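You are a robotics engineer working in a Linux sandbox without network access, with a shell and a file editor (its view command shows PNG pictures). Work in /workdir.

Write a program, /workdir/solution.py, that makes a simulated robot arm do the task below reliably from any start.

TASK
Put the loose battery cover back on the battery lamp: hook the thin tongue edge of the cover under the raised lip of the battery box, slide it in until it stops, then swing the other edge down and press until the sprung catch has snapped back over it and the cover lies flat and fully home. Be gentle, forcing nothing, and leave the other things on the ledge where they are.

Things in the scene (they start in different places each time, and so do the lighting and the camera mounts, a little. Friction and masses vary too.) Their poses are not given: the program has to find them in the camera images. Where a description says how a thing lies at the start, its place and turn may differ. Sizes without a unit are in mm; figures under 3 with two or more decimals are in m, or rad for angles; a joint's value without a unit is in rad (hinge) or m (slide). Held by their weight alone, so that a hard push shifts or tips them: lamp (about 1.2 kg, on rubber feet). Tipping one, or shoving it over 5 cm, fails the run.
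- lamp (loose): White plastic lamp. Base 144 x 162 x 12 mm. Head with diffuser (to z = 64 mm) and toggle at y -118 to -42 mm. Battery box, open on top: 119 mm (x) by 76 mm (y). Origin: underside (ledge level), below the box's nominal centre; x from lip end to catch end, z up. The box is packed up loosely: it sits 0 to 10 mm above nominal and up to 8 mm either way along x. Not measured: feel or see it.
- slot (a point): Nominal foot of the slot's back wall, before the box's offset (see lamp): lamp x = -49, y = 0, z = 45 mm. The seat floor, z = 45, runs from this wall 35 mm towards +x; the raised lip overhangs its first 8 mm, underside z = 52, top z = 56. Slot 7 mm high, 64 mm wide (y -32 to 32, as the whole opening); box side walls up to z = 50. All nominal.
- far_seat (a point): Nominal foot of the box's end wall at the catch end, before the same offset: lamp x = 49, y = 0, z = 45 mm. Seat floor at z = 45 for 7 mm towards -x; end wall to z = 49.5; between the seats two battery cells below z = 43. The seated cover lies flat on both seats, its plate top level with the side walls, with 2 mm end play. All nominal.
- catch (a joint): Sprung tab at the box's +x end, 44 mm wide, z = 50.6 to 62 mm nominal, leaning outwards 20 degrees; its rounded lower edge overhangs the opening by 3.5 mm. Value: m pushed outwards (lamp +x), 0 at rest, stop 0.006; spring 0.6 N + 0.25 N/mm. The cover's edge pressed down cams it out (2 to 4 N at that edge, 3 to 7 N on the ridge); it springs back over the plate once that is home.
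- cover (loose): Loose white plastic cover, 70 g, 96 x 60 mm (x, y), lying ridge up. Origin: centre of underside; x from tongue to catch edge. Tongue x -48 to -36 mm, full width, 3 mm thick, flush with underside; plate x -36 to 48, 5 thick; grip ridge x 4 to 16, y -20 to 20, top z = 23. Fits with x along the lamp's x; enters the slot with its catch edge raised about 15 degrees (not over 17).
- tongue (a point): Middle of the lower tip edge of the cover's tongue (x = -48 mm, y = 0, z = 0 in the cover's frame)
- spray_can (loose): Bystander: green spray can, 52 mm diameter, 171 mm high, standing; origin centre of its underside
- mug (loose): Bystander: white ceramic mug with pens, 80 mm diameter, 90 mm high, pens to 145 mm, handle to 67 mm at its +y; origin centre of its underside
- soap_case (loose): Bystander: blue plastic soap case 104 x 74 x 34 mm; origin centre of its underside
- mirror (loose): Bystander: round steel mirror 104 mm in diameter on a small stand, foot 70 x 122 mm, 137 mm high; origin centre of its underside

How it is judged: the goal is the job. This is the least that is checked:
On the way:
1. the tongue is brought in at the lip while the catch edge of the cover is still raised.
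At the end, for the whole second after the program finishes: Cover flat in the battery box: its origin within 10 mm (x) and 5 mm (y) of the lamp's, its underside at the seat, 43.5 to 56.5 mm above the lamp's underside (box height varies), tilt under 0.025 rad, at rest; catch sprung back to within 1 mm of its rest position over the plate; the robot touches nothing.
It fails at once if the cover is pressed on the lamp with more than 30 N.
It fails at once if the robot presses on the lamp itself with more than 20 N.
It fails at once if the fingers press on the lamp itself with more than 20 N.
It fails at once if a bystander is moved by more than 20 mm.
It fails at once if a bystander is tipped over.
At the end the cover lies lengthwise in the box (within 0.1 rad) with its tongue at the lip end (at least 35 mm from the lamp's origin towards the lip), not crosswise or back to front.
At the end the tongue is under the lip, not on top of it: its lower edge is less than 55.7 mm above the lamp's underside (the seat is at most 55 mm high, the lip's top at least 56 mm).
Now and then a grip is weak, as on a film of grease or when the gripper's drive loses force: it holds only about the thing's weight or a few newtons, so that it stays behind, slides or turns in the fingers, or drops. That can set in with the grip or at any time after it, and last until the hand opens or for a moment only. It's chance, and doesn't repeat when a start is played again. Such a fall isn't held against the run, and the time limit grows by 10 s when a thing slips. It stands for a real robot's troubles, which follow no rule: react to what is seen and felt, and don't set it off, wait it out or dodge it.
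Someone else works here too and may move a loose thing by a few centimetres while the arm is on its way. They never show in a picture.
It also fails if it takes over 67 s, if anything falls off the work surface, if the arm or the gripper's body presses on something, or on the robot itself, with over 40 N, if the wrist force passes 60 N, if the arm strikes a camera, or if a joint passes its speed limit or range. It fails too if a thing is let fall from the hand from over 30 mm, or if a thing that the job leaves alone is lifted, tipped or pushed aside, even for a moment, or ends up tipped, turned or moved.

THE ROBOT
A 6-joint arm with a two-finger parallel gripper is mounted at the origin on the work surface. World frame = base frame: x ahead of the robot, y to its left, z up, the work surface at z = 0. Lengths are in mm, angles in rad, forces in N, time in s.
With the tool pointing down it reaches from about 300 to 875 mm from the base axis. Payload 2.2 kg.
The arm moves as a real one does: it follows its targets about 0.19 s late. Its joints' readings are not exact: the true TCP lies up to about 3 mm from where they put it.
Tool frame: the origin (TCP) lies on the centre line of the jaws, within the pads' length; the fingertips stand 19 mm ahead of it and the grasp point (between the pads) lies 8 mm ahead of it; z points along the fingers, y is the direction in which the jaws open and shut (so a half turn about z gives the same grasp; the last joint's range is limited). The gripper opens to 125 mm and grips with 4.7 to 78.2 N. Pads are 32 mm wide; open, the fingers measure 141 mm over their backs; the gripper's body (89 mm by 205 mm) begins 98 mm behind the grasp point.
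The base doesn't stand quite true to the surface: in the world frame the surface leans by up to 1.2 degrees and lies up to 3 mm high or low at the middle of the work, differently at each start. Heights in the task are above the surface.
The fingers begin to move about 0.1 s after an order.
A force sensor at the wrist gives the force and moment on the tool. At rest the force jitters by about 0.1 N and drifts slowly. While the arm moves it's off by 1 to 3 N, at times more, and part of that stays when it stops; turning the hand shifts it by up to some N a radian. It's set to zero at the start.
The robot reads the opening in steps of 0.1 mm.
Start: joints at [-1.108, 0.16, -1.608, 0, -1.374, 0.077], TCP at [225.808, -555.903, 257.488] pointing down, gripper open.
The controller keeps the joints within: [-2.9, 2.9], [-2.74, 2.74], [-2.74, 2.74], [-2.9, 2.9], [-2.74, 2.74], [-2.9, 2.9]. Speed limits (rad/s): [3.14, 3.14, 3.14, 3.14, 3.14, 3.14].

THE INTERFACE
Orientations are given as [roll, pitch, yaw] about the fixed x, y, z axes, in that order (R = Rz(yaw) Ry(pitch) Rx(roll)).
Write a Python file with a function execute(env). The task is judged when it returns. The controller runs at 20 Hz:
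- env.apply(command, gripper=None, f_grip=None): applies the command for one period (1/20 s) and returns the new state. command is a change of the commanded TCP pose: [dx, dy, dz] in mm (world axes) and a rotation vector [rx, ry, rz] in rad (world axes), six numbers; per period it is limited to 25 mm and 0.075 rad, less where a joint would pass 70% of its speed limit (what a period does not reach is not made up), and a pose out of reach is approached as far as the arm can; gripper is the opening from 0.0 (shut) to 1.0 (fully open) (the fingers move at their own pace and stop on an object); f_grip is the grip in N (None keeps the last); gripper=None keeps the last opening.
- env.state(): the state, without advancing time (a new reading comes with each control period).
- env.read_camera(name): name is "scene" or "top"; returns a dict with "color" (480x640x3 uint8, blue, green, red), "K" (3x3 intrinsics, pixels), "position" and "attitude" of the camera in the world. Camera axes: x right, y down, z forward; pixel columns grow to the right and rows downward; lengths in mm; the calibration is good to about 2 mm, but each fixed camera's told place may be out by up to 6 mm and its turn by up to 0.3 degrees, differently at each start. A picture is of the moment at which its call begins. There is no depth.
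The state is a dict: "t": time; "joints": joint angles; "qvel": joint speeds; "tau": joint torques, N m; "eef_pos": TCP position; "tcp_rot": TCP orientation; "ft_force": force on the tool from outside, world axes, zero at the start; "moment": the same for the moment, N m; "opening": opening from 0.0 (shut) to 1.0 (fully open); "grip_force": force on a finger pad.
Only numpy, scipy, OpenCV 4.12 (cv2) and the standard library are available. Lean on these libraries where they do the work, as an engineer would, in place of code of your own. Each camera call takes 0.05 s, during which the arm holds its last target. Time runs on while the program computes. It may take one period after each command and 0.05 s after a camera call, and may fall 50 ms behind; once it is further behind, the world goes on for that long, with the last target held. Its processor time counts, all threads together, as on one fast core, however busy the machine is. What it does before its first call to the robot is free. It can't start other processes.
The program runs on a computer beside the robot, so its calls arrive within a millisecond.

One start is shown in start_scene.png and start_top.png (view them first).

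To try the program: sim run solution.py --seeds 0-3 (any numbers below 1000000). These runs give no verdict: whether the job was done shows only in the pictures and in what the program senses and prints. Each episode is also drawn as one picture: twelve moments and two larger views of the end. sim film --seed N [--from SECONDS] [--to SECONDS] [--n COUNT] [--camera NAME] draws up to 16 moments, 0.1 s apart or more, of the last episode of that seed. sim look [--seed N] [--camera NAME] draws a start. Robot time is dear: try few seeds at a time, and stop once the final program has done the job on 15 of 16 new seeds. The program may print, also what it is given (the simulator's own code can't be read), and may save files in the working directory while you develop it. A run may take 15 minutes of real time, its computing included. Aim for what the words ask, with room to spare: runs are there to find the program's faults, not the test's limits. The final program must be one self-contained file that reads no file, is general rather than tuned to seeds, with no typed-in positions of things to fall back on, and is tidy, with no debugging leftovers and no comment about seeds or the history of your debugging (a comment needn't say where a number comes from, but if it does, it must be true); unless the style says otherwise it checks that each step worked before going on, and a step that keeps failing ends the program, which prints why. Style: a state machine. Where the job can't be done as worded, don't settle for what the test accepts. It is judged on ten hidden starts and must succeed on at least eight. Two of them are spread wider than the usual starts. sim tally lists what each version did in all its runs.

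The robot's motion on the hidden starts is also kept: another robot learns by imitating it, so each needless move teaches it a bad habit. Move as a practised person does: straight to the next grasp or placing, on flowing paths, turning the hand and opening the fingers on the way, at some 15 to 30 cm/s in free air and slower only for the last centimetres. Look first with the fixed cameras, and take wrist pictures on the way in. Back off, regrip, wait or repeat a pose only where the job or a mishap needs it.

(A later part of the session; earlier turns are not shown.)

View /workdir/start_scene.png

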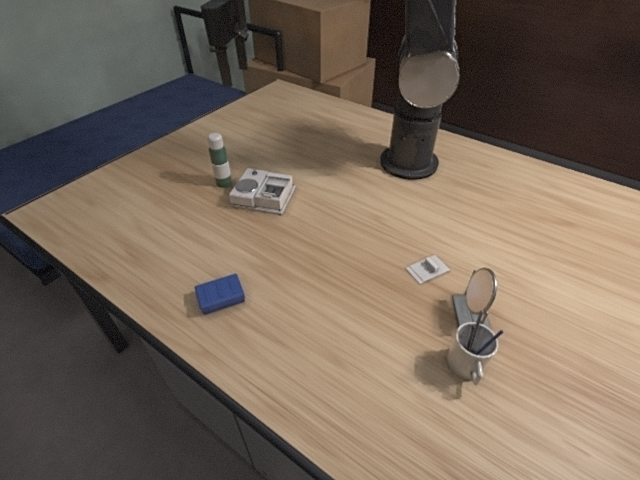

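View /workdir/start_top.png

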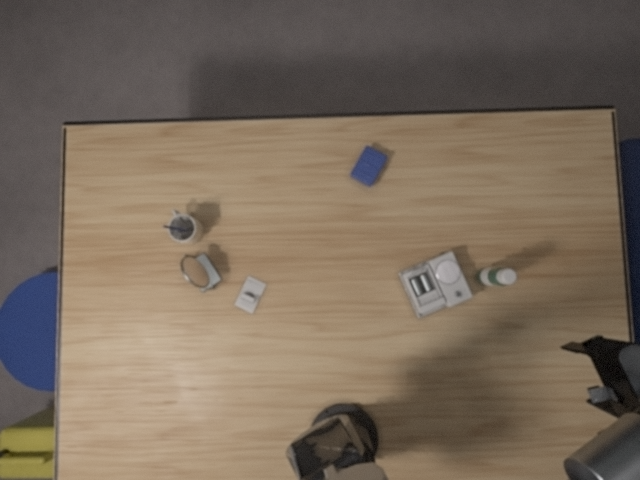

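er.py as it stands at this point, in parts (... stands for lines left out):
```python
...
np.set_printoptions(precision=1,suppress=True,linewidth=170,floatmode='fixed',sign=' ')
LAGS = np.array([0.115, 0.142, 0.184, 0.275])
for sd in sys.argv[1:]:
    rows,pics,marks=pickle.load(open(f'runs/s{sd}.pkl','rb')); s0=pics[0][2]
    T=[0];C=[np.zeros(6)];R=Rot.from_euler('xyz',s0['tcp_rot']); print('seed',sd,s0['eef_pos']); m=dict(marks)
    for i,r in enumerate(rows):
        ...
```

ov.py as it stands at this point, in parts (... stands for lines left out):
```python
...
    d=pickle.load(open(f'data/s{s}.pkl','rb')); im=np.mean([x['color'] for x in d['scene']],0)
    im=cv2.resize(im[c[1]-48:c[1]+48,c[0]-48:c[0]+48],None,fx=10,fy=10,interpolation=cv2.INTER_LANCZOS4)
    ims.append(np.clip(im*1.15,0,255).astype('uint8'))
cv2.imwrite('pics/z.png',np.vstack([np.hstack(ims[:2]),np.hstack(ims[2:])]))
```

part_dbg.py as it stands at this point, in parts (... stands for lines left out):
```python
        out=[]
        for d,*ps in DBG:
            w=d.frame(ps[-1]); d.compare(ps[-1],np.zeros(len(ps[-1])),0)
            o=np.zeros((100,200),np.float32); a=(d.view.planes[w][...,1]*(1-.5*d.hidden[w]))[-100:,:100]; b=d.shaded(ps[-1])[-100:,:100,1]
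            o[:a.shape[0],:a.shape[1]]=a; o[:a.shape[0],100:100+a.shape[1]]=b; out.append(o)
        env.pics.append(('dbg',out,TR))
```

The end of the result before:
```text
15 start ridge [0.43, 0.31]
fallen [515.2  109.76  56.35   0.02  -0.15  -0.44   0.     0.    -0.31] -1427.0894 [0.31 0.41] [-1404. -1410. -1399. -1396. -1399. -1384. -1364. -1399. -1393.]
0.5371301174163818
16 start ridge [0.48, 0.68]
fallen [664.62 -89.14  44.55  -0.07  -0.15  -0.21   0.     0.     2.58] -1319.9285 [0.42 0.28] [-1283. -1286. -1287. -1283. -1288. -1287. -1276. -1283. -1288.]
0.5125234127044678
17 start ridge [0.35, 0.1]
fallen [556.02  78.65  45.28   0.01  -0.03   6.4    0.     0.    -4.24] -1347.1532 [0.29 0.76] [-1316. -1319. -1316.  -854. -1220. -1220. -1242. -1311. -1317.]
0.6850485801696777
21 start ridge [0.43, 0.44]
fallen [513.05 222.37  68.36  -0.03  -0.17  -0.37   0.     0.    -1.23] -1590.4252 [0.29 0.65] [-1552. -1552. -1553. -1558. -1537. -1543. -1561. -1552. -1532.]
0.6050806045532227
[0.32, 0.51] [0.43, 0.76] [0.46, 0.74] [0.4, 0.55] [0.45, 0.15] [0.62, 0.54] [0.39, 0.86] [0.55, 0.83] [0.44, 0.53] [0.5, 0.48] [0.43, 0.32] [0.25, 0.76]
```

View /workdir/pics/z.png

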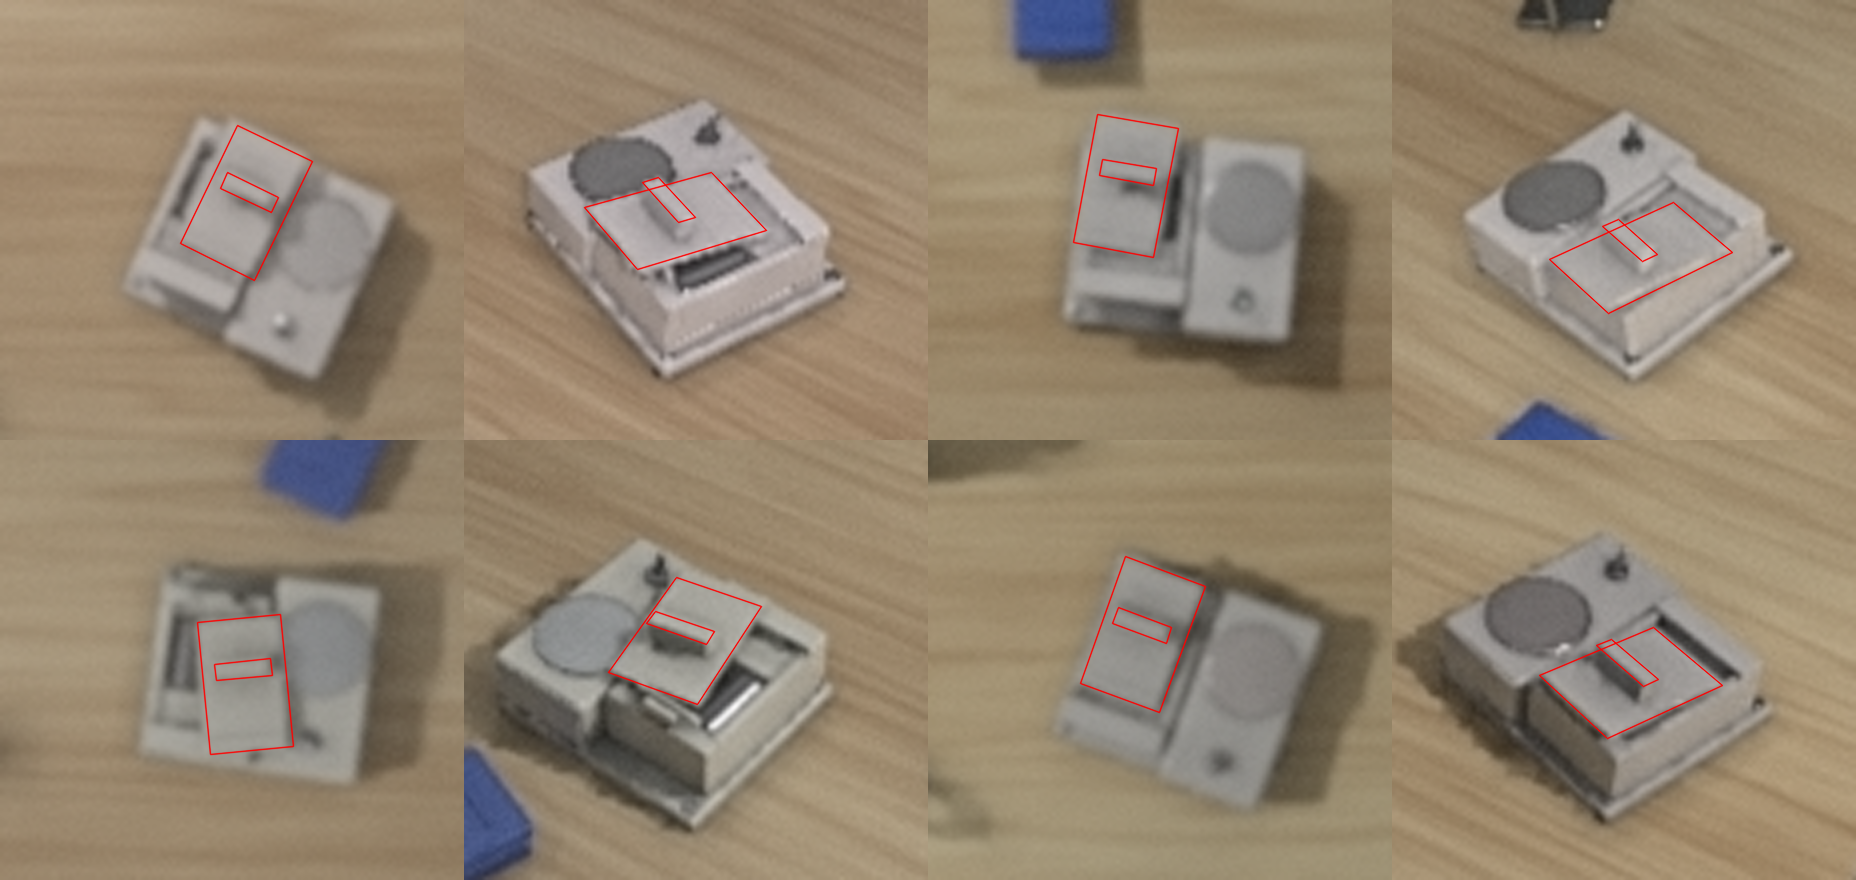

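```bash
cd /workdir; python3 - <<'E'
s=open('part_vision.py').read()
a=s.index("    sigma, fits = [FREE, FREE, 10"); b=s.index("def likeliest_place")
s=s[:a]+'''    sigma, fits = [FREE, FREE, 10, 0.1, 0.1, FREE, 0, 0, 0], []
    for _, guess in sorted(guesses, key=lambda g: -g[0])[:3]:
        for start in both_ways(guess):
            drawings = [drawing_of(view, cover_mesh, start, backdrop=b) for view, b in zip(views, backdrops)]
            p, misfit = yield from fit(drawings, start, sigma, STEPS, [2, 1.5, 1, 1, 0.5, 0.5, 0, 0])
            ridge = sum(ridge_evidence(view, p) for view in views)
            print('fallen', p, misfit, round(float(ridge), 2))  #DEV
            if misfit < COVER_SEEN and ridge > 0.3 and np.hypot(p[3], p[4]) < 0.45:
                fits.append((misfit * (1 + ridge), p))
    return min(fits, key=lambda f: f[0])[1] if fits else None


'''+s[b:]
s=s.replace("max(p, p + np.pi * np.eye(9)[YAW], key","max(both_ways(p), key")
s=s.replace("def ridge_evidence(",'''def both_ways(p):
    return p, p + np.pi * np.eye(len(p))[YAW]


def ridge_evidence(''')
s=s.replace("FREE = 1e3\n","FREE = 1e3\nCOVER_SEEN = -300       # misfit against a backdrop below which the cover is taken to be there\n")
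a=s.index("def tall_thing_between")
s=s[:a]+'''def tall_things(views, lamp, cover):
    """Plan of the places where both cameras show a bystander at the height of a low carry."""
    masks = []
    for view in views:
        known = silhouette(pixels_of(view, LAMP_HULL, lamp), pixels_of(view, COVER_HULL, cover))
        mask = cv2.dilate(((view.hue > 0.13) & ~known).astype(np.uint8), np.ones((3, 3)))
        for outline in cv2.findContours(mask, cv2.RETR_LIST, cv2.CHAIN_APPROX_SIMPLE)[0]:
            if cv2.contourArea(outline) < 6000:     # the mirror shows wood within its rim
                cv2.fillConvexPoly(mask, cv2.convexHull(outline), 1)
        masks.append(mask)
    return np.any([np.all([view.plan(mask, z, AREA, AREA_SIZE) for view, mask in zip(views, masks)], 0)
                   for z in (90, 110, 130)], 0)


def way_blocked(tall, start, end):
    """Whether the cover, carried straight from start to end, would come near a tall thing."""
    way = np.zeros(tall.shape, np.uint8)
    cv2.line(way, *[tuple(int(c) for c in (p[:2] - AREA) / CELL) for p in (start, end)], 1, int(2 * 80 / CELL))
    return way[tall].sum() > 5


'''
open('part_vision.py','w').write(s)
E
cat > tc.py <<'E'
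import pickle,glob
from part_vision import *
class E:
    def __init__(s,r): s.r=r
    def read_camera(s,n): return s.r
ims=[]
for sd in range(22):
    if sd<12: d=pickle.load(open(f'data/s{sd}.pkl','rb')); vs=[View(E(d[n][0]),n) for n in('top','scene')]
    else: vs=[View(E(p[1]),p[0]) for p in pickle.load(open(f'runs/s{sd}.pkl','rb'))[1][:2]]
    l=finish(find_lamp(*vs)); c=finish(find_cover(*vs)); t=tall_things(vs,l,c)
    P=np.argwhere(t)[:,::-1]*CELL+AREA
    def clr(p,x):
        q=(P-p[:2])@rpy(0,0,p[5])[:2,:2]-[x,0]; return np.hypot(np.maximum(abs(q[:,0])-75,0),q[:,1]).min()-28, np.hypot(*q.T).min()
    print(sd,way_blocked(t,c,l),'cover %.0f %.0f'%clr(c,10),'lamp %.0f %.0f'%clr(l,0))
    im=cv2.cvtColor(t.astype('uint8')*255,8)
    for p,col in((l,(0,0,255)),(c,(0,255,0))): cv2.line(im,*[tuple(((p[:2]+k*rpy(0,0,p[5])[:2,0]-AREA)/4).astype(int).tolist()) for k in(-75,75)],col,14)
    im[:,0]=128; ims.append(im)
ims+=[ims[0]*0]*2
cv2.imwrite('pics/z.png',np.vstack([np.hstack(ims[i:i+8]) for i in(0,8,16)]))
E
OPENBLAS_NUM_THREADS=1 python3 tc.py
```

View /workdir/pics/z.png

```text
0 False cover 130 208 lamp 93 189
1 False cover 62 136 lamp 104 167
2 False cover 189 233 lamp 99 172
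3 False cover 83 172 lamp 169 245
4 False cover 123 225 lamp 102 203
5 False cover 121 209 lamp 129 164
6 False cover 178 206 lamp 59 104
7 False cover 25 127 lamp 87 151
8 False cover 61 91 lamp 53 81
9 False cover 37 117 lamp 120 173
10 False cover 8 80 lamp 163 256
11 False cover 157 198 lamp 85 181
12 False cover 1 104 lamp 109 143
13 False cover 102 180 lamp 152 181
14 False cover 89 183 lamp 184 245
15 False cover 9 83 lamp 145 228
16 False cover 123 213 lamp 93 180
17 False cover 163 255 lamp 62 162
18 False cover 27 109 lamp 64 151
19 False cover 83 173 lamp 152 235
20 False cover 90 177 lamp 39 127
21 False cover 106 198 lamp 112 173
```

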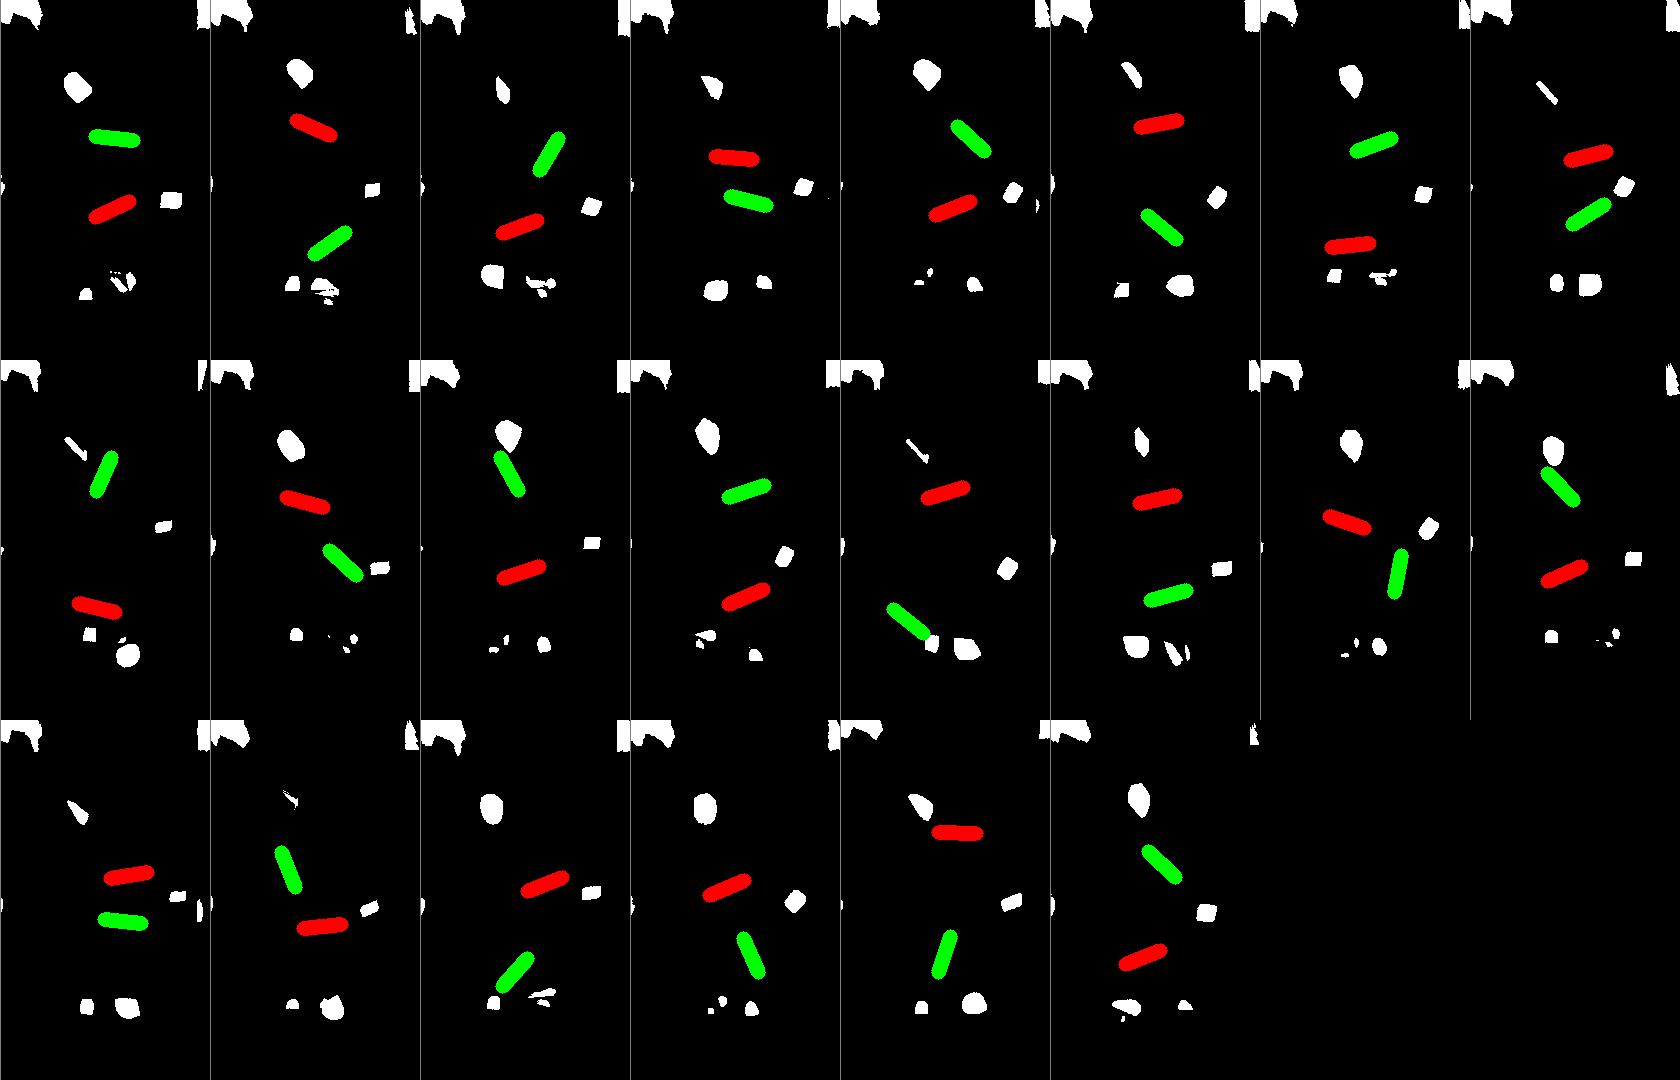

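```bash
cd /workdir; python3 - <<'E'
s=open('part_vision.py').read()
a=s.index("def tall_things")
s=s[:a]+'''def tall_things(views, lamp, cover):
    """Points of the plan where both cameras show a bystander at the height of the gripper's body."""
    masks = []
    for view in views:
        known = silhouette(pixels_of(view, LAMP_HULL, lamp), pixels_of(view, COVER_HULL, cover))
        soap = cv2.morphologyEx((view.hue > 1).astype(np.uint8), cv2.MORPH_OPEN, np.ones((9, 9)))
        mask = ((view.hue > 0.11) & ~known & (cv2.dilate(soap, np.ones((15, 15))) == 0)).astype(np.uint8)
        mask = cv2.morphologyEx(cv2.medianBlur(mask, 3), cv2.MORPH_CLOSE, np.ones((9, 9)))
        for outline in cv2.findContours(mask, cv2.RETR_LIST, cv2.CHAIN_APPROX_SIMPLE)[0]:
            if cv2.contourArea(outline) < 4000:     # the mirror shows wood within its rim
                cv2.fillConvexPoly(mask, cv2.convexHull(outline), 1)
        masks.append(cv2.dilate(mask, np.ones((3, 3))))
    tall = np.any([np.all([view.plan(mask, z, AREA, AREA_SIZE) for view, mask in zip(views, masks)], 0)
                   for z in (105, 120, 135)], 0)
    return np.argwhere(tall)[:, ::-1] * CELL + AREA


def distance_to_line(points, start, end):
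    """The least distance of the points from the line between start and end, in the plan."""
    way, offsets = (end - start)[:2], points - start[:2]
    along = np.clip(offsets @ way / (way @ way + 1e-9), 0, 1)
    return np.linalg.norm(offsets - np.outer(along, way), axis=1).min(initial=FREE)


'''
open('part_vision.py','w').write(s)
s=open('tc.py').read()
s=s.replace("P=np.argwhere(t)[:,::-1]*CELL+AREA","P=t; t=np.zeros(AREA_SIZE[::-1],bool); I=((P-AREA)/4).astype(int); t[I[:,1],I[:,0]]=1").replace("way_blocked(t,c,l)","round(distance_to_line(P,c,l))")
open('tc.py','w').write(s)

s=open('part_ctrl.py').read()
s=s[:s.index("# ---------------------------------------------------------------------------- the job")]
s=s.replace('''    @staticmethod
    def progress''','''    def halt(self, back=0.0):
        """Drops the strokes and takes the place the hand has reached, plus `back`, as its target."""
        self.strokes, self.pose[:3] = [], self.pos + back

    @staticmethod
    def progress''')
s+='''# ---------------------------------------------------------------------------- the job

GRIP = 60.0
OPEN = 44.0                                 # gap between the fingers on the way to the ridge
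GRASP = np.array([10.0, 0.0, 24.0])         # the TCP in the cover's frame, fingertips on the plate
UNDER_RIDGE = np.array([10.0, 0.0, 0.0])
TONGUE = np.array([-48.0, 0.0, 0.0])
LEADING_CORNER = np.array([-48.0, -30.0, 0.0])
RAISED = -np.radians(14.5)                  # pitch at which the tongue enters the slot
DIPPED = np.radians(7.0)                    # roll that lets the leading corner go first
SLOT_X, SEAT_Z = -49.0, 45.0                # in the box's frame
LANDING_X, LANDING_Y = -31.0, -27.0         # where that corner lands, well clear of lip and side wall
LEVEL = np.array([1, 1, 0, 1, 1, 1])        # the part of a pose that isn't its height
HAND_BODY = np.vstack([corners_of(-104, 104, -14, 14, 92, 200), corners_of(-86, 86, -30, 30, 85, 200)])
HAND_BRACKET = corners_of(-20, 20, -75, 75, 85, 150)
HARD_FORCE = 24.0
MAX_SETBACKS = 6


class Setback(Exception):
    """A step didn't work: why, and the state in which to go on (None to stop)."""

    def __init__(self, why, state):
        super().__init__(why)
        self.state = state


class Job:
    """The state machine. Each state is a method that returns the next one or raises a Setback.

    survey > approach > grasp > carry > land > align > slide > swing > release
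    and after a setback: back_out, put_down, stand_clear, search.
    """

    def __init__(self, env):
        self.env, self.arm = env, Arm(env)
        self.lamp = self.cover = None       # as seen, in the cameras' frame
        self.bias = np.zeros(3)             # the robot's frame less the cameras'
        self.seating = np.zeros(3)          # the held cover's offset from its ideal place in the hand
        self.holding = False
        self.home = None                    # the hand's pose at the first grasp: a free place for the cover
        self.misses = 0                     # failed tries at the slot

    def run(self):
        escapes = {self.approach: self.stand_clear, self.grasp: self.stand_clear, self.carry: self.put_down,
                   self.land: self.back_out, self.align: self.back_out, self.slide: self.back_out,
                   self.swing: self.back_out}
        state, setbacks = self.survey, 0
        while state:
            self.escape = escapes.get(state)
            LOG.marks.append((state.__name__, self.arm.state['t']))  #DEV
            try:
                state = state()
            except Setback as setback:
                setbacks += 1
                print(f"{self.arm.state['t']:.1f} s, {state.__name__}: {setback}")
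                state = setback.state
                if state is None or setbacks > MAX_SETBACKS:
                    print("Stopped: the cover is not on.")
                    return
        print(f"{self.arm.state['t']:.1f} s: the cover is home.")

    # ---- moving and feeling

    def tick(self, change=0.0, touching=False):
        arm = self.arm
        arm.tick(change, touching)
        before, now = np.linalg.norm(np.array(arm.wrenches[-2:])[:, :3], axis=1)
        if before <= HARD_FORCE < now:
            arm.halt(2 * UP)
            raise Setback("the hand met something hard", self.escape)
        if self.holding and arm.gap < 7:
            self.let_go()
            raise Setback("the cover slipped out of the fingers", self.stand_clear)

    def let_go(self, gap=OPEN):
        arm = self.arm
        self.holding, self.last_held = False, np.r_[self.where(np.zeros(3)) - self.bias, 0, 0, arm.pose[YAW]]
        arm.open_to(gap)

    def pause(self, periods):
        for _ in range(periods):
            self.tick(touching=True)

    def glide(self, until=0.0, touching=False):
        """Follows the strokes until this much of their time is left."""
        while self.arm.time_left() > until + 1e-6:
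            self.tick(touching=touching)

    def meanwhile(self, job):
        """Runs a picture search in slices while the arm moves on."""
        while True:
            try:
                for _ in range(4):
                    next(job)
            except StopIteration as done:
                return done.value
            self.tick()

    def close_in(self, pose):
        """Bends the end of the way down towards a corrected pose, sideways first if it is far off."""
        way = pose - self.arm.destination()
        aside = max(np.hypot(*way[:2]) / 70, np.abs(way[3:]).max() / 0.6)
        self.arm.stroke(way * LEVEL, max(aside, 0.35))
        self.arm.stroke(way[2] * UP, 0.45 + abs(way[2]) / 200, delay=max(aside - 0.15, 0))
        self.glide(until=0.15)

    def carry_to(self, pose):
        """Plans a blended way up, across and down, over all that stands between. Gives the rise's duration."""
        arm = self.arm
        clearance = 200 if distance_to_line(self.tall, arm.pose, pose) < 72 else 100
        way = pose - arm.pose
        up = max(self.lamp[2] + self.bias[2] + clearance + 38 - arm.pose[2], way[2], 0)
        rise, fall = 0.4 + up / 230, 0.55 + (up - way[2]) / 230
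        across, start = max(np.hypot(*way[:2]) / FREE_SPEED, abs(way[YAW]) / TURN_SPEED, 1.2), max(rise - 0.45, 0)
        arm.stroke(up * UP, rise)
        arm.stroke(way * LEVEL, across, delay=start)
        arm.stroke((way[2] - up) * UP, fall, delay=start + across - 0.35)
        return rise

    def feel_down(self, speed, reach, force):
        """Creeps down until something resists and eases off again; gives the TCP at the touch, or None.

        The wrist sensor's reading just before the touch becomes its zero.
        """
        arm = self.arm
        for _ in range(int(reach / speed / DT) + 4):
            self.zero, self.zero_axis = np.median(arm.wrenches[-14:-2], 0), arm.rot[:, 2]
            touch = arm.pos
            self.tick(-speed * DT * RISE)
            earlier, latest = (arm.wrenches[-2:] - self.zero)[:, 2]
            limit = force + 0.02 * max(arm.speed - speed, 0)
            if latest > limit and (earlier > 0.4 * limit or latest > 2 * limit):
                arm.strokes, arm.error[:3], arm.pose[2] = [], arm.errors[0][:3], touch[2] + 1.5
                return touch
        return None

    def push(self):
        """The force of the cover on the lamp, in the box's axes."""
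        return (self.zero - self.arm.wrench)[:3] @ self.box_frame()[1]

    def end_loads(self):
        """How hard the cover presses on the lamp at its tongue and at its catch edge."""
        rot, wrench = self.arm.rot, self.arm.wrench - self.zero
        moment = wrench[3:] + TOOL_MOMENT * np.cross(UP, rot[:, 2] - self.zero_axis)
        about_tongue = 1000 * moment + np.cross(rot @ (SENSOR - self.in_hand(TONGUE)), wrench[:3])
        at_edge = -about_tongue @ rot[:, 1] / 96
        return wrench[2] - at_edge, at_edge

    # ---- geometry

    def box_frame(self):
        """Origin and axes of the battery box in the robot's frame."""
        seat = self.lamp[:3] + rpy(*self.lamp[3:6]) @ [self.lamp[BOX_X], 0, self.lamp[BOX_Z] + SEAT_Z]
        return seat - SEAT_Z * UP + self.bias, rpy(0, 0, self.lamp[YAW])

    def in_hand(self, point):
        """A point of the held cover in the hand's frame."""
        return point - GRASP + self.seating

    def where(self, point):
        """A point of the held cover in the robot's frame."""
        return self.arm.pos + self.arm.rot @ self.in_hand(point)

    def pose_putting(self, point, place, angles):
        """The hand's pose, with these angles, that puts a point of the held cover at a place."""
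        return np.r_[place - rpy(*angles) @ self.in_hand(point), angles]

    def sidestep(self):
        """How far along the cover the hand must keep off the ridge for its body to clear the bystanders.

        The fingers then open wider, and in closing they slide the cover under the hand.
        """
        axes = rpy(0, 0, self.cover[YAW])

        def room(step):
            middle = self.cover[:3] + axes @ (GRASP + [step, 0, 0])
            return min(distance_to_line(self.tall, middle - half, middle + half) - 28
                       for half in (75 * axes[:, 0], 33 * axes[:, 1]))

        return max(np.arange(-36, 37, 6), key=lambda step: min(room(step), 18) - 0.1 * abs(step))

    def grasp_pose(self, height):
        ridge = rpy(*self.cover[3:6]) @ (GRASP + [self.sidestep(), 0, 0])
        return np.r_[self.cover[:3] + self.bias + ridge + height * UP, self.cover[3:6]]

    def aim_at_cover(self, cover):
        self.cover = cover
        cover[YAW] = self.arm.yaw_at(cover, cover[YAW])[0]
        self.last_held = cover[:6].copy()
        self.arm.open_to(OPEN + 2 * abs(self.sidestep()))

    def landing_pose(self, height):
        """The hand's pose with the leading corner this far over the seat; after a miss, further from the wall."""
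        origin, axes = self.box_frame()
        place = origin + axes @ [LANDING_X, LANDING_Y + 3 * (self.misses % 2), SEAT_Z + height]
        return self.pose_putting(LEADING_CORNER, place, [DIPPED, RAISED, self.lamp[YAW]])

    # ---- looking

    def hand_mask(self, view, *solids):
        """The pixels of the gripper's body and of other solids given in the hand's frame."""
        arm, shift = self.arm, [self.cover[SHIFT], 0]
        return silhouette(*[view.project(solid @ arm.rot.T + arm.pos - self.bias) + shift
                            for solid in (HAND_BODY, HAND_BRACKET) + solids])

    def fingers_hull(self):
        return corners_of(-self.arm.gap / 2 - 12, self.arm.gap / 2 + 12, -20, 20, -21, 90)

    def look_for_cover(self, guess):
        view = View(self.env, "scene")
        hidden = self.hand_mask(view, self.fingers_hull()) | silhouette(pixels_of(view, LAMP_HULL, self.lamp))
        return self.meanwhile(follow_cover(view, guess, hidden))

    def look_in_hand(self, view, over_lamp):
        """A search that fits the cover and the fingers to the scene picture just taken.

        It ties the cameras' frame to the robot's and, over the bare surface, measures the cover's offset
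        along its ridge. Its result tells whether the cover has slid or turned in the fingers.
        """
        pos, rot, ridge = self.arm.pos, self.arm.rot, np.array([10.0, 0.0, 14.0])
        mesh = cover_mesh((view.pos - pos) @ rot + GRASP, held=True)
        shift = [(self.lamp if over_lamp else self.cover)[SHIFT], 0]

        def place(q):       # q: the bias in x and y, then the cover's y, z and roll in the hand
            cover = (mesh.points - ridge) @ rpy(q[4], 0, 0).T + ridge + [0, q[2], q[3]]
            local = np.where(mesh.part[:, None] == 0, cover, mesh.points) - GRASP
            return view.project(local @ rot.T + pos - [q[0], q[1], self.bias[2]]) + shift

        hidden = self.hand_mask(view)

        def search():
            drawing = Drawing(view, mesh, place, hidden, silhouette(pixels_of(view, LAMP_HULL, self.lamp)),
                              planes=view.shadowless())
            start, steps = np.r_[self.bias[:2], self.seating[1:], 0], np.array([1, 1, 1, 1, 0.03])
            firm, firm_misfit = yield from fit([drawing], start, [8, 8, 0 if over_lamp else 8, 0, 0], steps,
                                               [2.5, 2, 1.5, 1, 0.5, 0])
            loose, misfit = yield from fit([drawing], firm, [8, 8, 8, 8, 0.3], steps, [2, 1.5, 1, 0.5, 0])
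            DBG.append([drawing, firm]); print('hand', firm, loose, '%.3f %.3f' % (firm_misfit, misfit))  #DEV
            if abs(firm[2]) > 16 or misfit < 0.8 * firm_misfit and (loose[3] < -5 or abs(loose[4]) > 0.12):
                return True
            self.bias[:2], self.seating[1] = firm[:2], firm[2]
            return False

        return search()

    # ---- states

    def survey(self):
        views = View(self.env, "top"), View(self.env, "scene")
        self.lamp, self.cover = finish(find_lamp(*views)), finish(find_cover(*views))
        if self.lamp is None or self.cover is None:
            raise Setback("can't see the " + ("lamp" if self.lamp is None else "cover"), self.survey)
        self.first_scene, self.first_lamp = views[1], self.lamp.copy()
        self.backdrops = [without_cover(view, self.cover) for view in views]
        self.tall = tall_things(views, self.lamp, self.cover)
        self.bias = likeliest_place(*views, self.cover) - self.cover[:3]
        print('L', self.lamp, '\\nC', self.cover, self.bias, 'side', self.sidestep())  #DEV
        return self.approach

    def cover_on_surface(self):
        return abs(self.cover[2] - self.lamp[2]) < 25 and not self.cover[3:5].any()

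    def approach(self):
        """Goes to just over the ridge, with a second look on the way down in case the cover was moved."""
        arm = self.arm

        def effort(swapped):
            yaw, at_cover = arm.yaw_at(self.cover, self.cover[YAW], swapped)
            at_lamp = arm.yaw_at(self.lamp, self.lamp[YAW], swapped)[1]
            beyond = max(abs(at_cover), abs(at_lamp), 2.65) - 2.65
            return 0.5 * abs(yaw - arm.pose[YAW]) + abs(at_lamp - at_cover) + 100 * beyond

        if effort(True) < effort(False):
            arm.swap_jaws()
        self.aim_at_cover(self.cover)
        way = self.grasp_pose(55) - arm.pose
        across = max(np.hypot(*way[:2]) / FREE_SPEED, abs(way[YAW]) / TURN_SPEED, 0.8)
        down = max(abs(way[2]) / 150, 0.5)
        arm.stroke(way * LEVEL, across)
        arm.stroke(way[2] * UP, down, delay=max(across - 0.85 * down, 0))
        self.glide(until=0.3)
        if self.cover_on_surface():
            seen = self.look_for_cover(self.cover)
            if seen is None:
                raise Setback("the cover isn't where it was", self.search)
            if abs(seen - self.cover).max() > 2: print('C2', seen - self.cover)  #DEV
            self.aim_at_cover(seen)
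        return self.grasp

    def grasp(self):
        """Feels for the plate with the fingertips and closes them on the ridge."""
        arm = self.arm
        self.close_in(self.grasp_pose(10))
        touch = self.feel_down(12, 26, 1.5)
        expected = self.grasp_pose(0)
        if touch is None or touch[2] > expected[2] + 13:
            raise Setback("the fingertips didn't meet the cover's plate", self.stand_clear)
        print('touch', touch - expected[:3], self.sidestep())  #DEV
        if self.home is None:
            self.bias[2] += touch[2] - expected[2]
        arm.pose[2] += 0.06 * abs(self.sidestep())      # room for the plate to slide under the far finger
        self.pause(3)
        wide = arm.gap
        arm.open_to(0, GRIP)
        for _ in range(25):
            gap = arm.gap
            self.pause(1)
            if gap < wide - 5 and abs(arm.gap - gap) < 0.3:
                break
        if not 9 < arm.gap < 14:
            raise Setback(f"the fingers closed to {arm.gap:.1f} mm, not on the ridge", self.stand_clear)
        self.holding, self.seating = True, min(touch[2] - arm.pos[2], 0) * UP
        if self.home is None:
            self.home = arm.pose.copy()
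        return self.carry if self.cover_on_surface() else self.put_down

    def carry(self):
        arm = self.arm
        self.lamp[YAW] = arm.yaw_at(self.lamp, self.lamp[YAW])[0]
        rise = self.carry_to(self.landing_pose(28))
        self.glide(until=arm.time_left() - rise)
        if self.meanwhile(self.look_in_hand(View(self.env, "scene"), over_lamp=False)):
            raise Setback("the cover has shifted in the fingers", self.put_down)
        arm.stroke(self.landing_pose(28) - arm.destination(), max(arm.time_left() - 0.3, 0.4))
        self.glide(until=0.2)
        return self.land

    def land(self):
        """Takes a last look from just over the box and sets the leading corner down on the seat."""
        arm, view = self.arm, View(self.env, "scene")
        hidden = self.hand_mask(view, self.fingers_hull(), self.in_hand(corners_of(-52, 52, -34, 34, -2, 8)))
        in_hand = self.look_in_hand(view, over_lamp=True)
        self.lamp = self.meanwhile(follow_lamp(self.first_scene, view, self.first_lamp.copy(), hidden))
        if abs(self.first_lamp - self.lamp).max() > .1: print('L2', self.lamp - self.first_lamp)  #DEV
        self.lamp[YAW] = arm.yaw_at(self.lamp, self.lamp[YAW])[0]
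        if self.meanwhile(in_hand):
            raise Setback("the cover has shifted in the fingers", self.put_down)
        self.close_in(self.landing_pose(8))
        touch = self.feel_down(10, 20, 1.2)
        if touch is None:
            raise Setback("the tongue didn't meet the seat", self.back_out)
        print('land', touch - self.landing_pose(0)[:3])  #DEV
        self.seat_z = self.where(LEADING_CORNER)[2] + touch[2] - arm.pos[2]
        sight = view.pos - touch        # the picture left open how far off the box is; its height settles that
        self.bias += sight * (touch[2] - self.landing_pose(0)[2]) / sight[2]
        return self.align

    def align(self):
        """Feels the side wall with the leading corner, then levels the tongue midway between the walls.

        The cameras aren't good enough for the 2 mm of room on either side.
        """
        arm = self.arm
        origin, axes = self.box_frame()
        for i in range(36):
            touch, load, eased = arm.pos, max(-self.push()[2], 0), i > 4
            velocity = [0, -10, 1.5 * max(load - 0.6, 0) * eased]
            self.tick(np.r_[axes @ velocity * DT, 0, 0, 0], touching=True)
            if eased and -self.push()[1] > 1.4 + 0.6 * load:
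                break
        else:
            raise Setback("the tongue didn't meet the side wall", self.back_out)
        corner = self.where(LEADING_CORNER) + touch - arm.pos
        print('wall', (corner - origin) @ axes)  #DEV
        tongue = np.r_[(corner + 32.3 * axes[:, 1])[:2], self.seat_z + 0.5]
        arm.pose[:3] += axes[:, 1] * ((touch - arm.pose[:3]) @ axes[:, 1] + 1.5)
        arm.stroke(self.pose_putting(TONGUE, tongue, [0, RAISED, self.lamp[YAW]]) - arm.pose, 0.6)
        while arm.strokes:
            self.tick(RISE * DT * max(-self.push()[2] - 1.2, 0), touching=True)
        return self.slide

    def slide(self):
        """Slides the tongue lightly along the seat, under the lip, until it stops."""
        arm = self.arm
        origin, axes = self.box_frame()
        for _ in range(90):
            push = self.push()
            to_go = (self.where(TONGUE) - origin) @ axes[:, 0] - SLOT_X
            if -push[0] > 2.2 - 0.4 * min(push[2], 0) or to_go < -9:
                break
            velocity = [-np.clip(1.8 * (to_go + 2), 7, 18), -0.8 * push[1], -1.2 * (push[2] + 1.2)]
            self.tick(np.r_[axes @ velocity * DT, 0, 0, 0], touching=True)
        print('slot', (self.where(TONGUE) - origin) @ axes - [SLOT_X, 0, SEAT_Z])  #DEV
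        if not -9 < to_go < 3:
            raise Setback(f"the tongue stopped {to_go:.1f} mm from the end of the slot", self.back_out)
        self.seat_z = self.where(TONGUE)[2]
        arm.pose[:3] += axes[:, 0] * ((arm.pos - arm.pose[:3]) @ axes[:, 0])
        return self.swing

    def swing(self):
        """Turns the cover down about its tongue until its edge bears more than the catch can, on the seat."""
        arm, axes, pressed = self.arm, self.box_frame()[1], 0
        for i in range(90):
            pitch, push = arm.pose[4], self.push()
            at_tongue, at_edge = self.end_loads()
            pressed = pressed + 1 if at_edge > 5.5 else 0
            if pressed == 3:
                break
            rate = min(0.05 * (i + 1), np.interp(pitch, [-0.13, -0.05], [0.3, 0.07]), 0.02 * (8 - at_edge))
            pitch = min(pitch + rate * DT, 0.08)
            wanted = np.interp(pitch, [-0.1, -0.03], [1.5, 3])
            velocity = 0.8 * np.array([-push[0] - 1, -push[1], at_tongue - wanted])
            tongue = arm.pose[:3] + rpy(*arm.pose[3:]) @ self.in_hand(TONGUE) + axes @ velocity * DT
            self.tick(self.pose_putting(TONGUE, tongue, [0, pitch, arm.pose[YAW]]) - arm.pose, touching=True)
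        proud = self.where(UNDER_RIDGE)[2] - self.seat_z
        print('home', i, 'pitch %.3f proud %.1f' % (arm.pose[4], proud), np.array(self.end_loads()), self.push())  #DEV
        if pressed < 3 or proud > 2.5:
            raise Setback(f"the cover didn't go home: it stands {proud:.1f} mm proud", self.back_out)
        return self.release

    def release(self):
        """Eases off, opens the fingers, rises, and makes sure that the cover has stayed in the box."""
        arm = self.arm
        arm.halt(0.5 * UP)
        self.holding = False
        self.pause(3)
        self.let_go(30)
        arm.stroke(100 * UP, 0.9)
        self.glide(touching=True)
        view = View(self.env, "scene")
        seated = np.r_[self.box_frame()[0] - self.bias + SEAT_Z * UP, 0, 0, self.lamp[YAW], 0, 0, self.lamp[SHIFT]]
        drawing = drawing_of(view, cover_mesh, seated, backdrop=self.backdrops[1],
                             hidden=self.hand_mask(view, self.fingers_hull()))
        print('check', drawing.compare(seated, 0 * STEPS, 1)[2])  #DEV
        if drawing.compare(seated, 0 * STEPS, 1)[2] > COVER_SEEN:
            raise Setback("the cover didn't stay in the box", self.search)
        return None

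    # ---- states after a setback

    def unhook(self):
        """If the tongue is at the lip, raises the catch edge and draws the tongue clear."""
        arm = self.arm
        origin, axes = self.box_frame()
        tongue = self.where(TONGUE)
        x, y, z = (tongue - origin) @ axes
        if -65 < x < LANDING_X - 3 and abs(y) < 12 and z < SEAT_Z + 8:
            arm.halt()
            angles = [arm.pose[3], RAISED, arm.pose[YAW]]
            arm.stroke(self.pose_putting(TONGUE, tongue + 0.5 * UP, angles) - arm.pose,
                       0.1 + abs(RAISED - arm.pose[4]) / 0.3)
            arm.stroke(axes[:, 0] * (LANDING_X - x), 0.1 + (LANDING_X - x) / 35, delay=arm.time_left())
            self.glide(touching=True)

    def back_out(self):
        """Lifts the cover off the box for another try; after every second miss it takes a fresh grip."""
        arm = self.arm
        self.misses += 1
        self.unhook()
        if self.misses % 2 == 0:
            return self.put_down
        way = self.landing_pose(28) - arm.pose
        arm.stroke(way[2] * UP, 0.6)
        arm.stroke(way * LEVEL, 0.6, delay=0.25)
        self.glide()
        return self.land

    def put_down(self):
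        """Lays the cover back where it was first picked up, to take a fresh grip."""
        arm = self.arm
        self.unhook()
        self.glide(until=np.inf if arm.speed < 30 else 0)
        arm.strokes = []
        self.carry_to(np.r_[self.home[:3] + 20 * UP, 0, 0, arm.yaw_at(self.home, self.home[YAW])[0]])
        self.glide(until=0.15)
        if self.feel_down(18, 30, 1.5) is None:
            raise Setback("the cover didn't meet the surface", None)
        self.let_go()
        self.pause(4)
        return self.stand_clear

    def stand_clear(self):
        """Rises with open fingers and looks whether the cover lies where the hand last had it."""
        arm, guess = self.arm, self.cover.copy()
        arm.strokes = []
        arm.open_to(max(arm.gap, OPEN))
        up = max(self.last_held[2] + self.bias[2] + 110 - arm.pose[2], 10)
        arm.stroke(up * UP, 0.4 + up / 230)
        self.glide()
        if self.home is None:
            surface = guess[2]
        else:
            surface = self.home[2] - GRASP[2] - self.bias[2]
        guess[:6] = np.r_[self.last_held[:2], surface, 0, 0, self.last_held[YAW]]
        seen = self.look_for_cover(guess) if self.last_held[2] < surface + 35 else None
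        print('found', seen)  #DEV
        if seen is None or np.hypot(*(seen - guess)[:2]) > 45 or self.cover[3:5].any() and self.last_held[2] > surface + 5:
            return self.search
        self.aim_at_cover(seen)
        return self.grasp

    def search(self):
        """Draws the arm back out of the top camera's way and looks for the cover with both cameras."""
        arm = self.arm
        arm.strokes = []
        way = np.r_[arm.pose[:2] * 320 / np.hypot(*arm.pose[:2]), 250, 0, 0, arm.pose[YAW]] - arm.pose
        rise = 0.4 + abs(way[2]) / 230
        arm.stroke(way[2] * UP, rise)
        arm.stroke(way * LEVEL, 0.4 + np.hypot(*way[:2]) / 230, delay=0.5 * rise)
        self.glide()
        self.pause(3)
        views = View(self.env, "top"), View(self.env, "scene")
        seen = finish(find_fallen_cover(views, self.backdrops, self.lamp, self.last_held))
        if seen is None:
            raise Setback("the cover isn't to be seen lying ridge up", None)
        if seen[2] < self.lamp[2] + 20 and np.hypot(seen[3], seen[4]) < 0.1:
            seen[3:5] = 0       # flat on the surface
        self.cover = seen
        return self.approach


def execute(env):
    Job(env).run()
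'''
s=s.replace("""        self.glide(until=np.inf if arm.speed < 30 else 0)
        arm.strokes = []
""","""        arm.strokes = []
""")
s=s.replace("""        if self.home is None:
            surface = guess[2]
        else:
            surface = self.home[2] - GRASP[2] - self.bias[2]
        guess[:6] = np.r_[self.last_held[:2], surface, 0, 0, self.last_held[YAW]]
        seen = self.look_for_cover(guess) if self.last_held[2] < surface + 35 else None
""","""        guess = np.r_[self.last_held[:2], self.first_cover[2:YAW], self.last_held[YAW], self.first_cover[YAW + 1:]]
        low_and_near = self.last_held[2] < guess[2] + 35 and np.hypot(*(guess - self.first_cover)[:2]) < 90
        seen = self.look_for_cover(guess) if low_and_near else None
""").replace(" or self.cover[3:5].any() and self.last_held[2] > surface + 5:",":").replace("arm, guess = self.arm, self.cover.copy()","arm = self.arm")
s=s.replace("self.first_scene, self.first_lamp = views[1], self.lamp.copy()","self.first_scene, self.first_lamp, self.first_cover = views[1], self.lamp.copy(), self.cover.copy()")
s=s.replace("return abs(self.cover[2] - self.lamp[2]) < 25 and not self.cover[3:5].any()","return not self.cover[3:5].any()")
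open('part_ctrl.py','w').write(s)
s=open('part_dbg.py').read()
s=s.replace("d.shaded(ps[-1])","d.shaded(ps[-1],d.shades[:3])").replace("d.view.planes[w][...,1]","d.planes[w][...,1]")
open('part_dbg.py','w').write(s)
s=open('part_drop.py').read()
s=s.replace("k=int(LOG.pics[0][1]['position'][0]*1000)%6","k=int(self.first_lamp[0]*1000)%6").replace("self.holding,self.expected=False,np.r_[self.arm.pos,self.arm.pose[3:]]","self.let_go()").replace("3:('land',-0.5)","3:('slide',0.9)")
open('part_drop.py','w').write(s)
E
OPENBLAS_NUM_THREADS=1 python3 tc.py;  ./go.sh 10,12,15,22,23,24 part_vision.py part_ctrl.py part_dbg.py | grep -v drawn
```

View /workdir/pics/z.png

```text
0 199 cover 128 206 lamp 215 262
1 141 cover 59 134 lamp 100 163
2 172 cover 221 262 lamp 98 172
3 242 cover 247 293 lamp 200 242
4 255 cover 163 265 lamp 191 260
5 161 cover 123 209 lamp 125 161
6 104 cover 172 200 lamp 55 104
7 238 cover 176 243 lamp 203 245
8 81 cover 60 89 lamp 53 81
9 171 cover 216 296 lamp 120 171
10 88 cover 6 80 lamp 208 264
11 171 cover 155 195 lamp 92 171
12 86 cover -6 96 lamp 104 140
13 181 cover 113 180 lamp 152 181
14 244 cover 151 254 lamp 210 244
15 88 cover 8 79 lamp 161 227
16 273 cover 273 307 lamp 211 273
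17 234 cover 152 243 lamp 251 284
18 112 cover 21 116 lamp 269 310
19 182 cover 82 173 lamp 237 267
20 127 cover 89 183 lamp 38 127
21 174 cover 105 196 lamp 116 174
seed 10: ran (17.32 s, 0.33 s of it while the program computed)
  peaks (forces smoothed over 0.04 s; joint_speed as a share of its limit): {'wrist_N': 9.89, 'joint_speed': 0.25}
  printed:
    L [524.64 129.75  -0.28   0.02   0.01  -0.31   9.07   4.56   1.29] 
    C [ 477.78 -263.86   -4.23    0.      0.      4.23    0.      0.      0.18] [0.73 1.51 3.16] side -30
    touch [-0.14  0.11  1.51] -30
    hand [ 0.95 -0.94  1.39 -2.49  0.  ] [ 2.34  0.14  0.64 -4.72  0.02] 0.273 0.264
    hand [ 1.87 -0.03  1.39 -2.49  0.  ] [ 2.61  0.46  3.85 -1.69 -0.25] 0.222 0.226
    land [0.17 0.05 1.4 ]
    wall [-32.01 -36.86  46.45]
    slot [-2.67 -4.96  1.65]
    home 53 pitch 0.038 proud -0.9 [1.1  7.87] [ 1.38  1.01 -8.97]
    check -1066.9907
    16.0 s: the cover is home.
seed 12: ran (20.29 s, 0.29 s of it while the program computed)
  peaks (forces smoothed over 0.04 s; joint_speed as a share of its limit): {'wrist_N': 11.29, 'joint_speed': 0.6}
  printed:
    L [ 542.83 -188.71    1.79    0.     -0.01   -0.29    6.14   -3.73   -1.24] 
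    C [393.96 325.52  -7.12   0.     0.     3.82   0.     0.    -1.5 ] [ 2.75 -1.79  5.22] side 24
    touch [ 0.04 -0.27 -1.86] 24
    hand [ 0.29 -6.41  0.33 -2.31  0.  ] [ 0.81 -6.34 -0.59 -3.23  0.05] 0.211 0.206
    hand [ 0.89 -3.09  0.33 -2.31  0.  ] [ 1.45 -1.57  2.56  2.3  -0.31] 0.283 0.337
    land [0.03 0.15 1.6 ]
    wall [-31.78 -36.98  47.04]
    slot [-2.31 -4.7  -0.04]
    home 45 pitch 0.001 proud 0.8 [1.52 8.12] [ 2.08 -0.22 -9.64]
    check -440.7971
    18.9 s: the cover is home.
seed 15: ran (18.12 s, 0.28 s of it while the program computed)
  peaks (forces smoothed over 0.04 s; joint_speed as a share of its limit): {'wrist_N': 10.44, 'joint_speed': 0.26}
  printed:
    L [498.5  137.    -2.78   0.03  -0.    -0.41   8.7    5.15  -0.31] 
    C [ 481.34 -210.93   -9.07    0.      0.      3.94    0.      0.      0.37] [1.45 2.85 6.77] side -24
    touch [-0.03  0.01 -5.28] -24
    hand [-2.92 -2.92  2.56 -2.69  0.  ] [-3.51 -3.39  2.51 -1.58  0.01] 0.243 0.245
    hand [ 2.49 -2.21  2.56 -2.69  0.  ] [ 2.85 -2.03  5.73 -2.09 -0.23] 0.228 0.224
    land [ 0.02 -0.42 -0.35]
    wall [-30.94 -36.38  46.49]
    slot [-0.43 -3.91  1.73]
    home 50 pitch 0.026 proud 0.0 [1.84 7.55] [ 1.49  1.27 -9.39]
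    check -1036.8308
    16.8 s: the cover is home.
seed 22: ran (19.93 s, 0.18 s of it while the program computed)
  peaks (forces smoothed over 0.04 s; joint_speed as a share of its limit): {'wrist_N': 9.05, 'joint_speed': 0.27}
  printed:
    L [ 581.66 -142.27   -1.02    0.01    0.      0.14    3.23    2.64    3.01] 
    C [426.31 203.08  -1.13   0.     0.     2.82   0.     0.     2.72] [-1.46  3.14  1.01] side 0
    touch [-0.11 -0.1  -0.72] 0
    hand [ 3.81  2.27 -1.21 -0.66  0.  ] [ 3.48  2.31 -1.27 -0.7  -0.05] 0.296 0.292
    hand [ 0.35 -0.05 -1.21 -0.66  0.  ] [ 0.32 -0.31  3.85  1.72 -0.38] 0.302 0.300
    land [ 0.33 -0.09  4.07]
    wall [-35.31 -37.94  46.68]
    slot [-4.23 -5.7   0.93]
    home 53 pitch 0.029 proud -0.9 [1.11 7.78] [ 0.68 -1.23 -8.9 ]
    check -653.10345
    18.6 s: the cover is home.
seed 23: ran (17.88 s, 0.28 s of it while the program computed)
  peaks (forces smoothed over 0.04 s; joint_speed as a share of its limit): {'wrist_N': 9.52, 'joint_speed': 0.22}; upsets: ['cover was moved 27 mm at 2.5 s']
  printed:
    L [474.34 188.56  -0.44  -0.    -0.01  -0.35   1.     2.53   2.86] 
    C [ 637.26 -134.87    2.25    0.      0.      4.29    0.      0.      2.79] [-2.7   2.28 -1.56] side 0
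    C2 [21.12 16.73  0.    0.    0.    0.01  0.    0.    0.  ]
    touch [0.1  0.2  4.83] 0
    hand [1.25 2.36 0.99 0.   0.  ] [ 2.21  2.57 -0.18 -1.87  0.09] 0.302 0.276
    hand [3.7  2.71 0.99 0.   0.  ] [ 4.    2.88  2.05 -0.01 -0.11] 0.317 0.318
    land [ 0.44 -0.1  -1.49]
    wall [-30.03 -34.39  46.41]
    slot [-2.15 -2.14  0.39]
    home 48 pitch 0.000 proud 0.5 [1.45 9.67] [  1.54   1.36 -11.13]
    check -933.55994
    16.5 s: the cover is home.
seed 24: ran (19.25 s, 0.25 s of it while the program computed)
  peaks (forces smoothed over 0.04 s; joint_speed as a share of its limit): {'wrist_N': 8.96, 'joint_speed': 0.21}; upsets: ['cover was moved 35 mm at 3.5 s']
  printed:
    L [ 461.96 -209.21   -4.24    0.03   -0.      0.      6.63    5.58   -3.05] 
    C [601.62 137.81  -0.49   0.     0.     0.81   0.     0.    -3.31] [ 2.33 -3.24  0.12] side 0
    C2 [-32.1  -14.66   0.     0.     0.    -0.     0.     0.     0.  ]
    touch [-0.05 -0.42  3.48] 0
    hand [ 6.31 -7.73 -6.12 -0.44  0.  ] [ 7.42 -7.04 -6.19 -2.15  0.02] 0.253 0.247
    hand [ 7.59 -6.63 -6.12 -0.44  0.  ] [ 7.51 -6.45 -5.72  0.91 -0.1 ] 0.383 0.384
    land [ 0.13  0.33 -2.25]
    wall [-29.16 -32.13  46.71]
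    slot [-3.29 -0.04  0.51]
    home 49 pitch 0.030 proud -0.0 [2.31 6.74] [-0.11 -0.6  -9.05]
    check -402.50043
    17.9 s: the cover is home.
6 run
```

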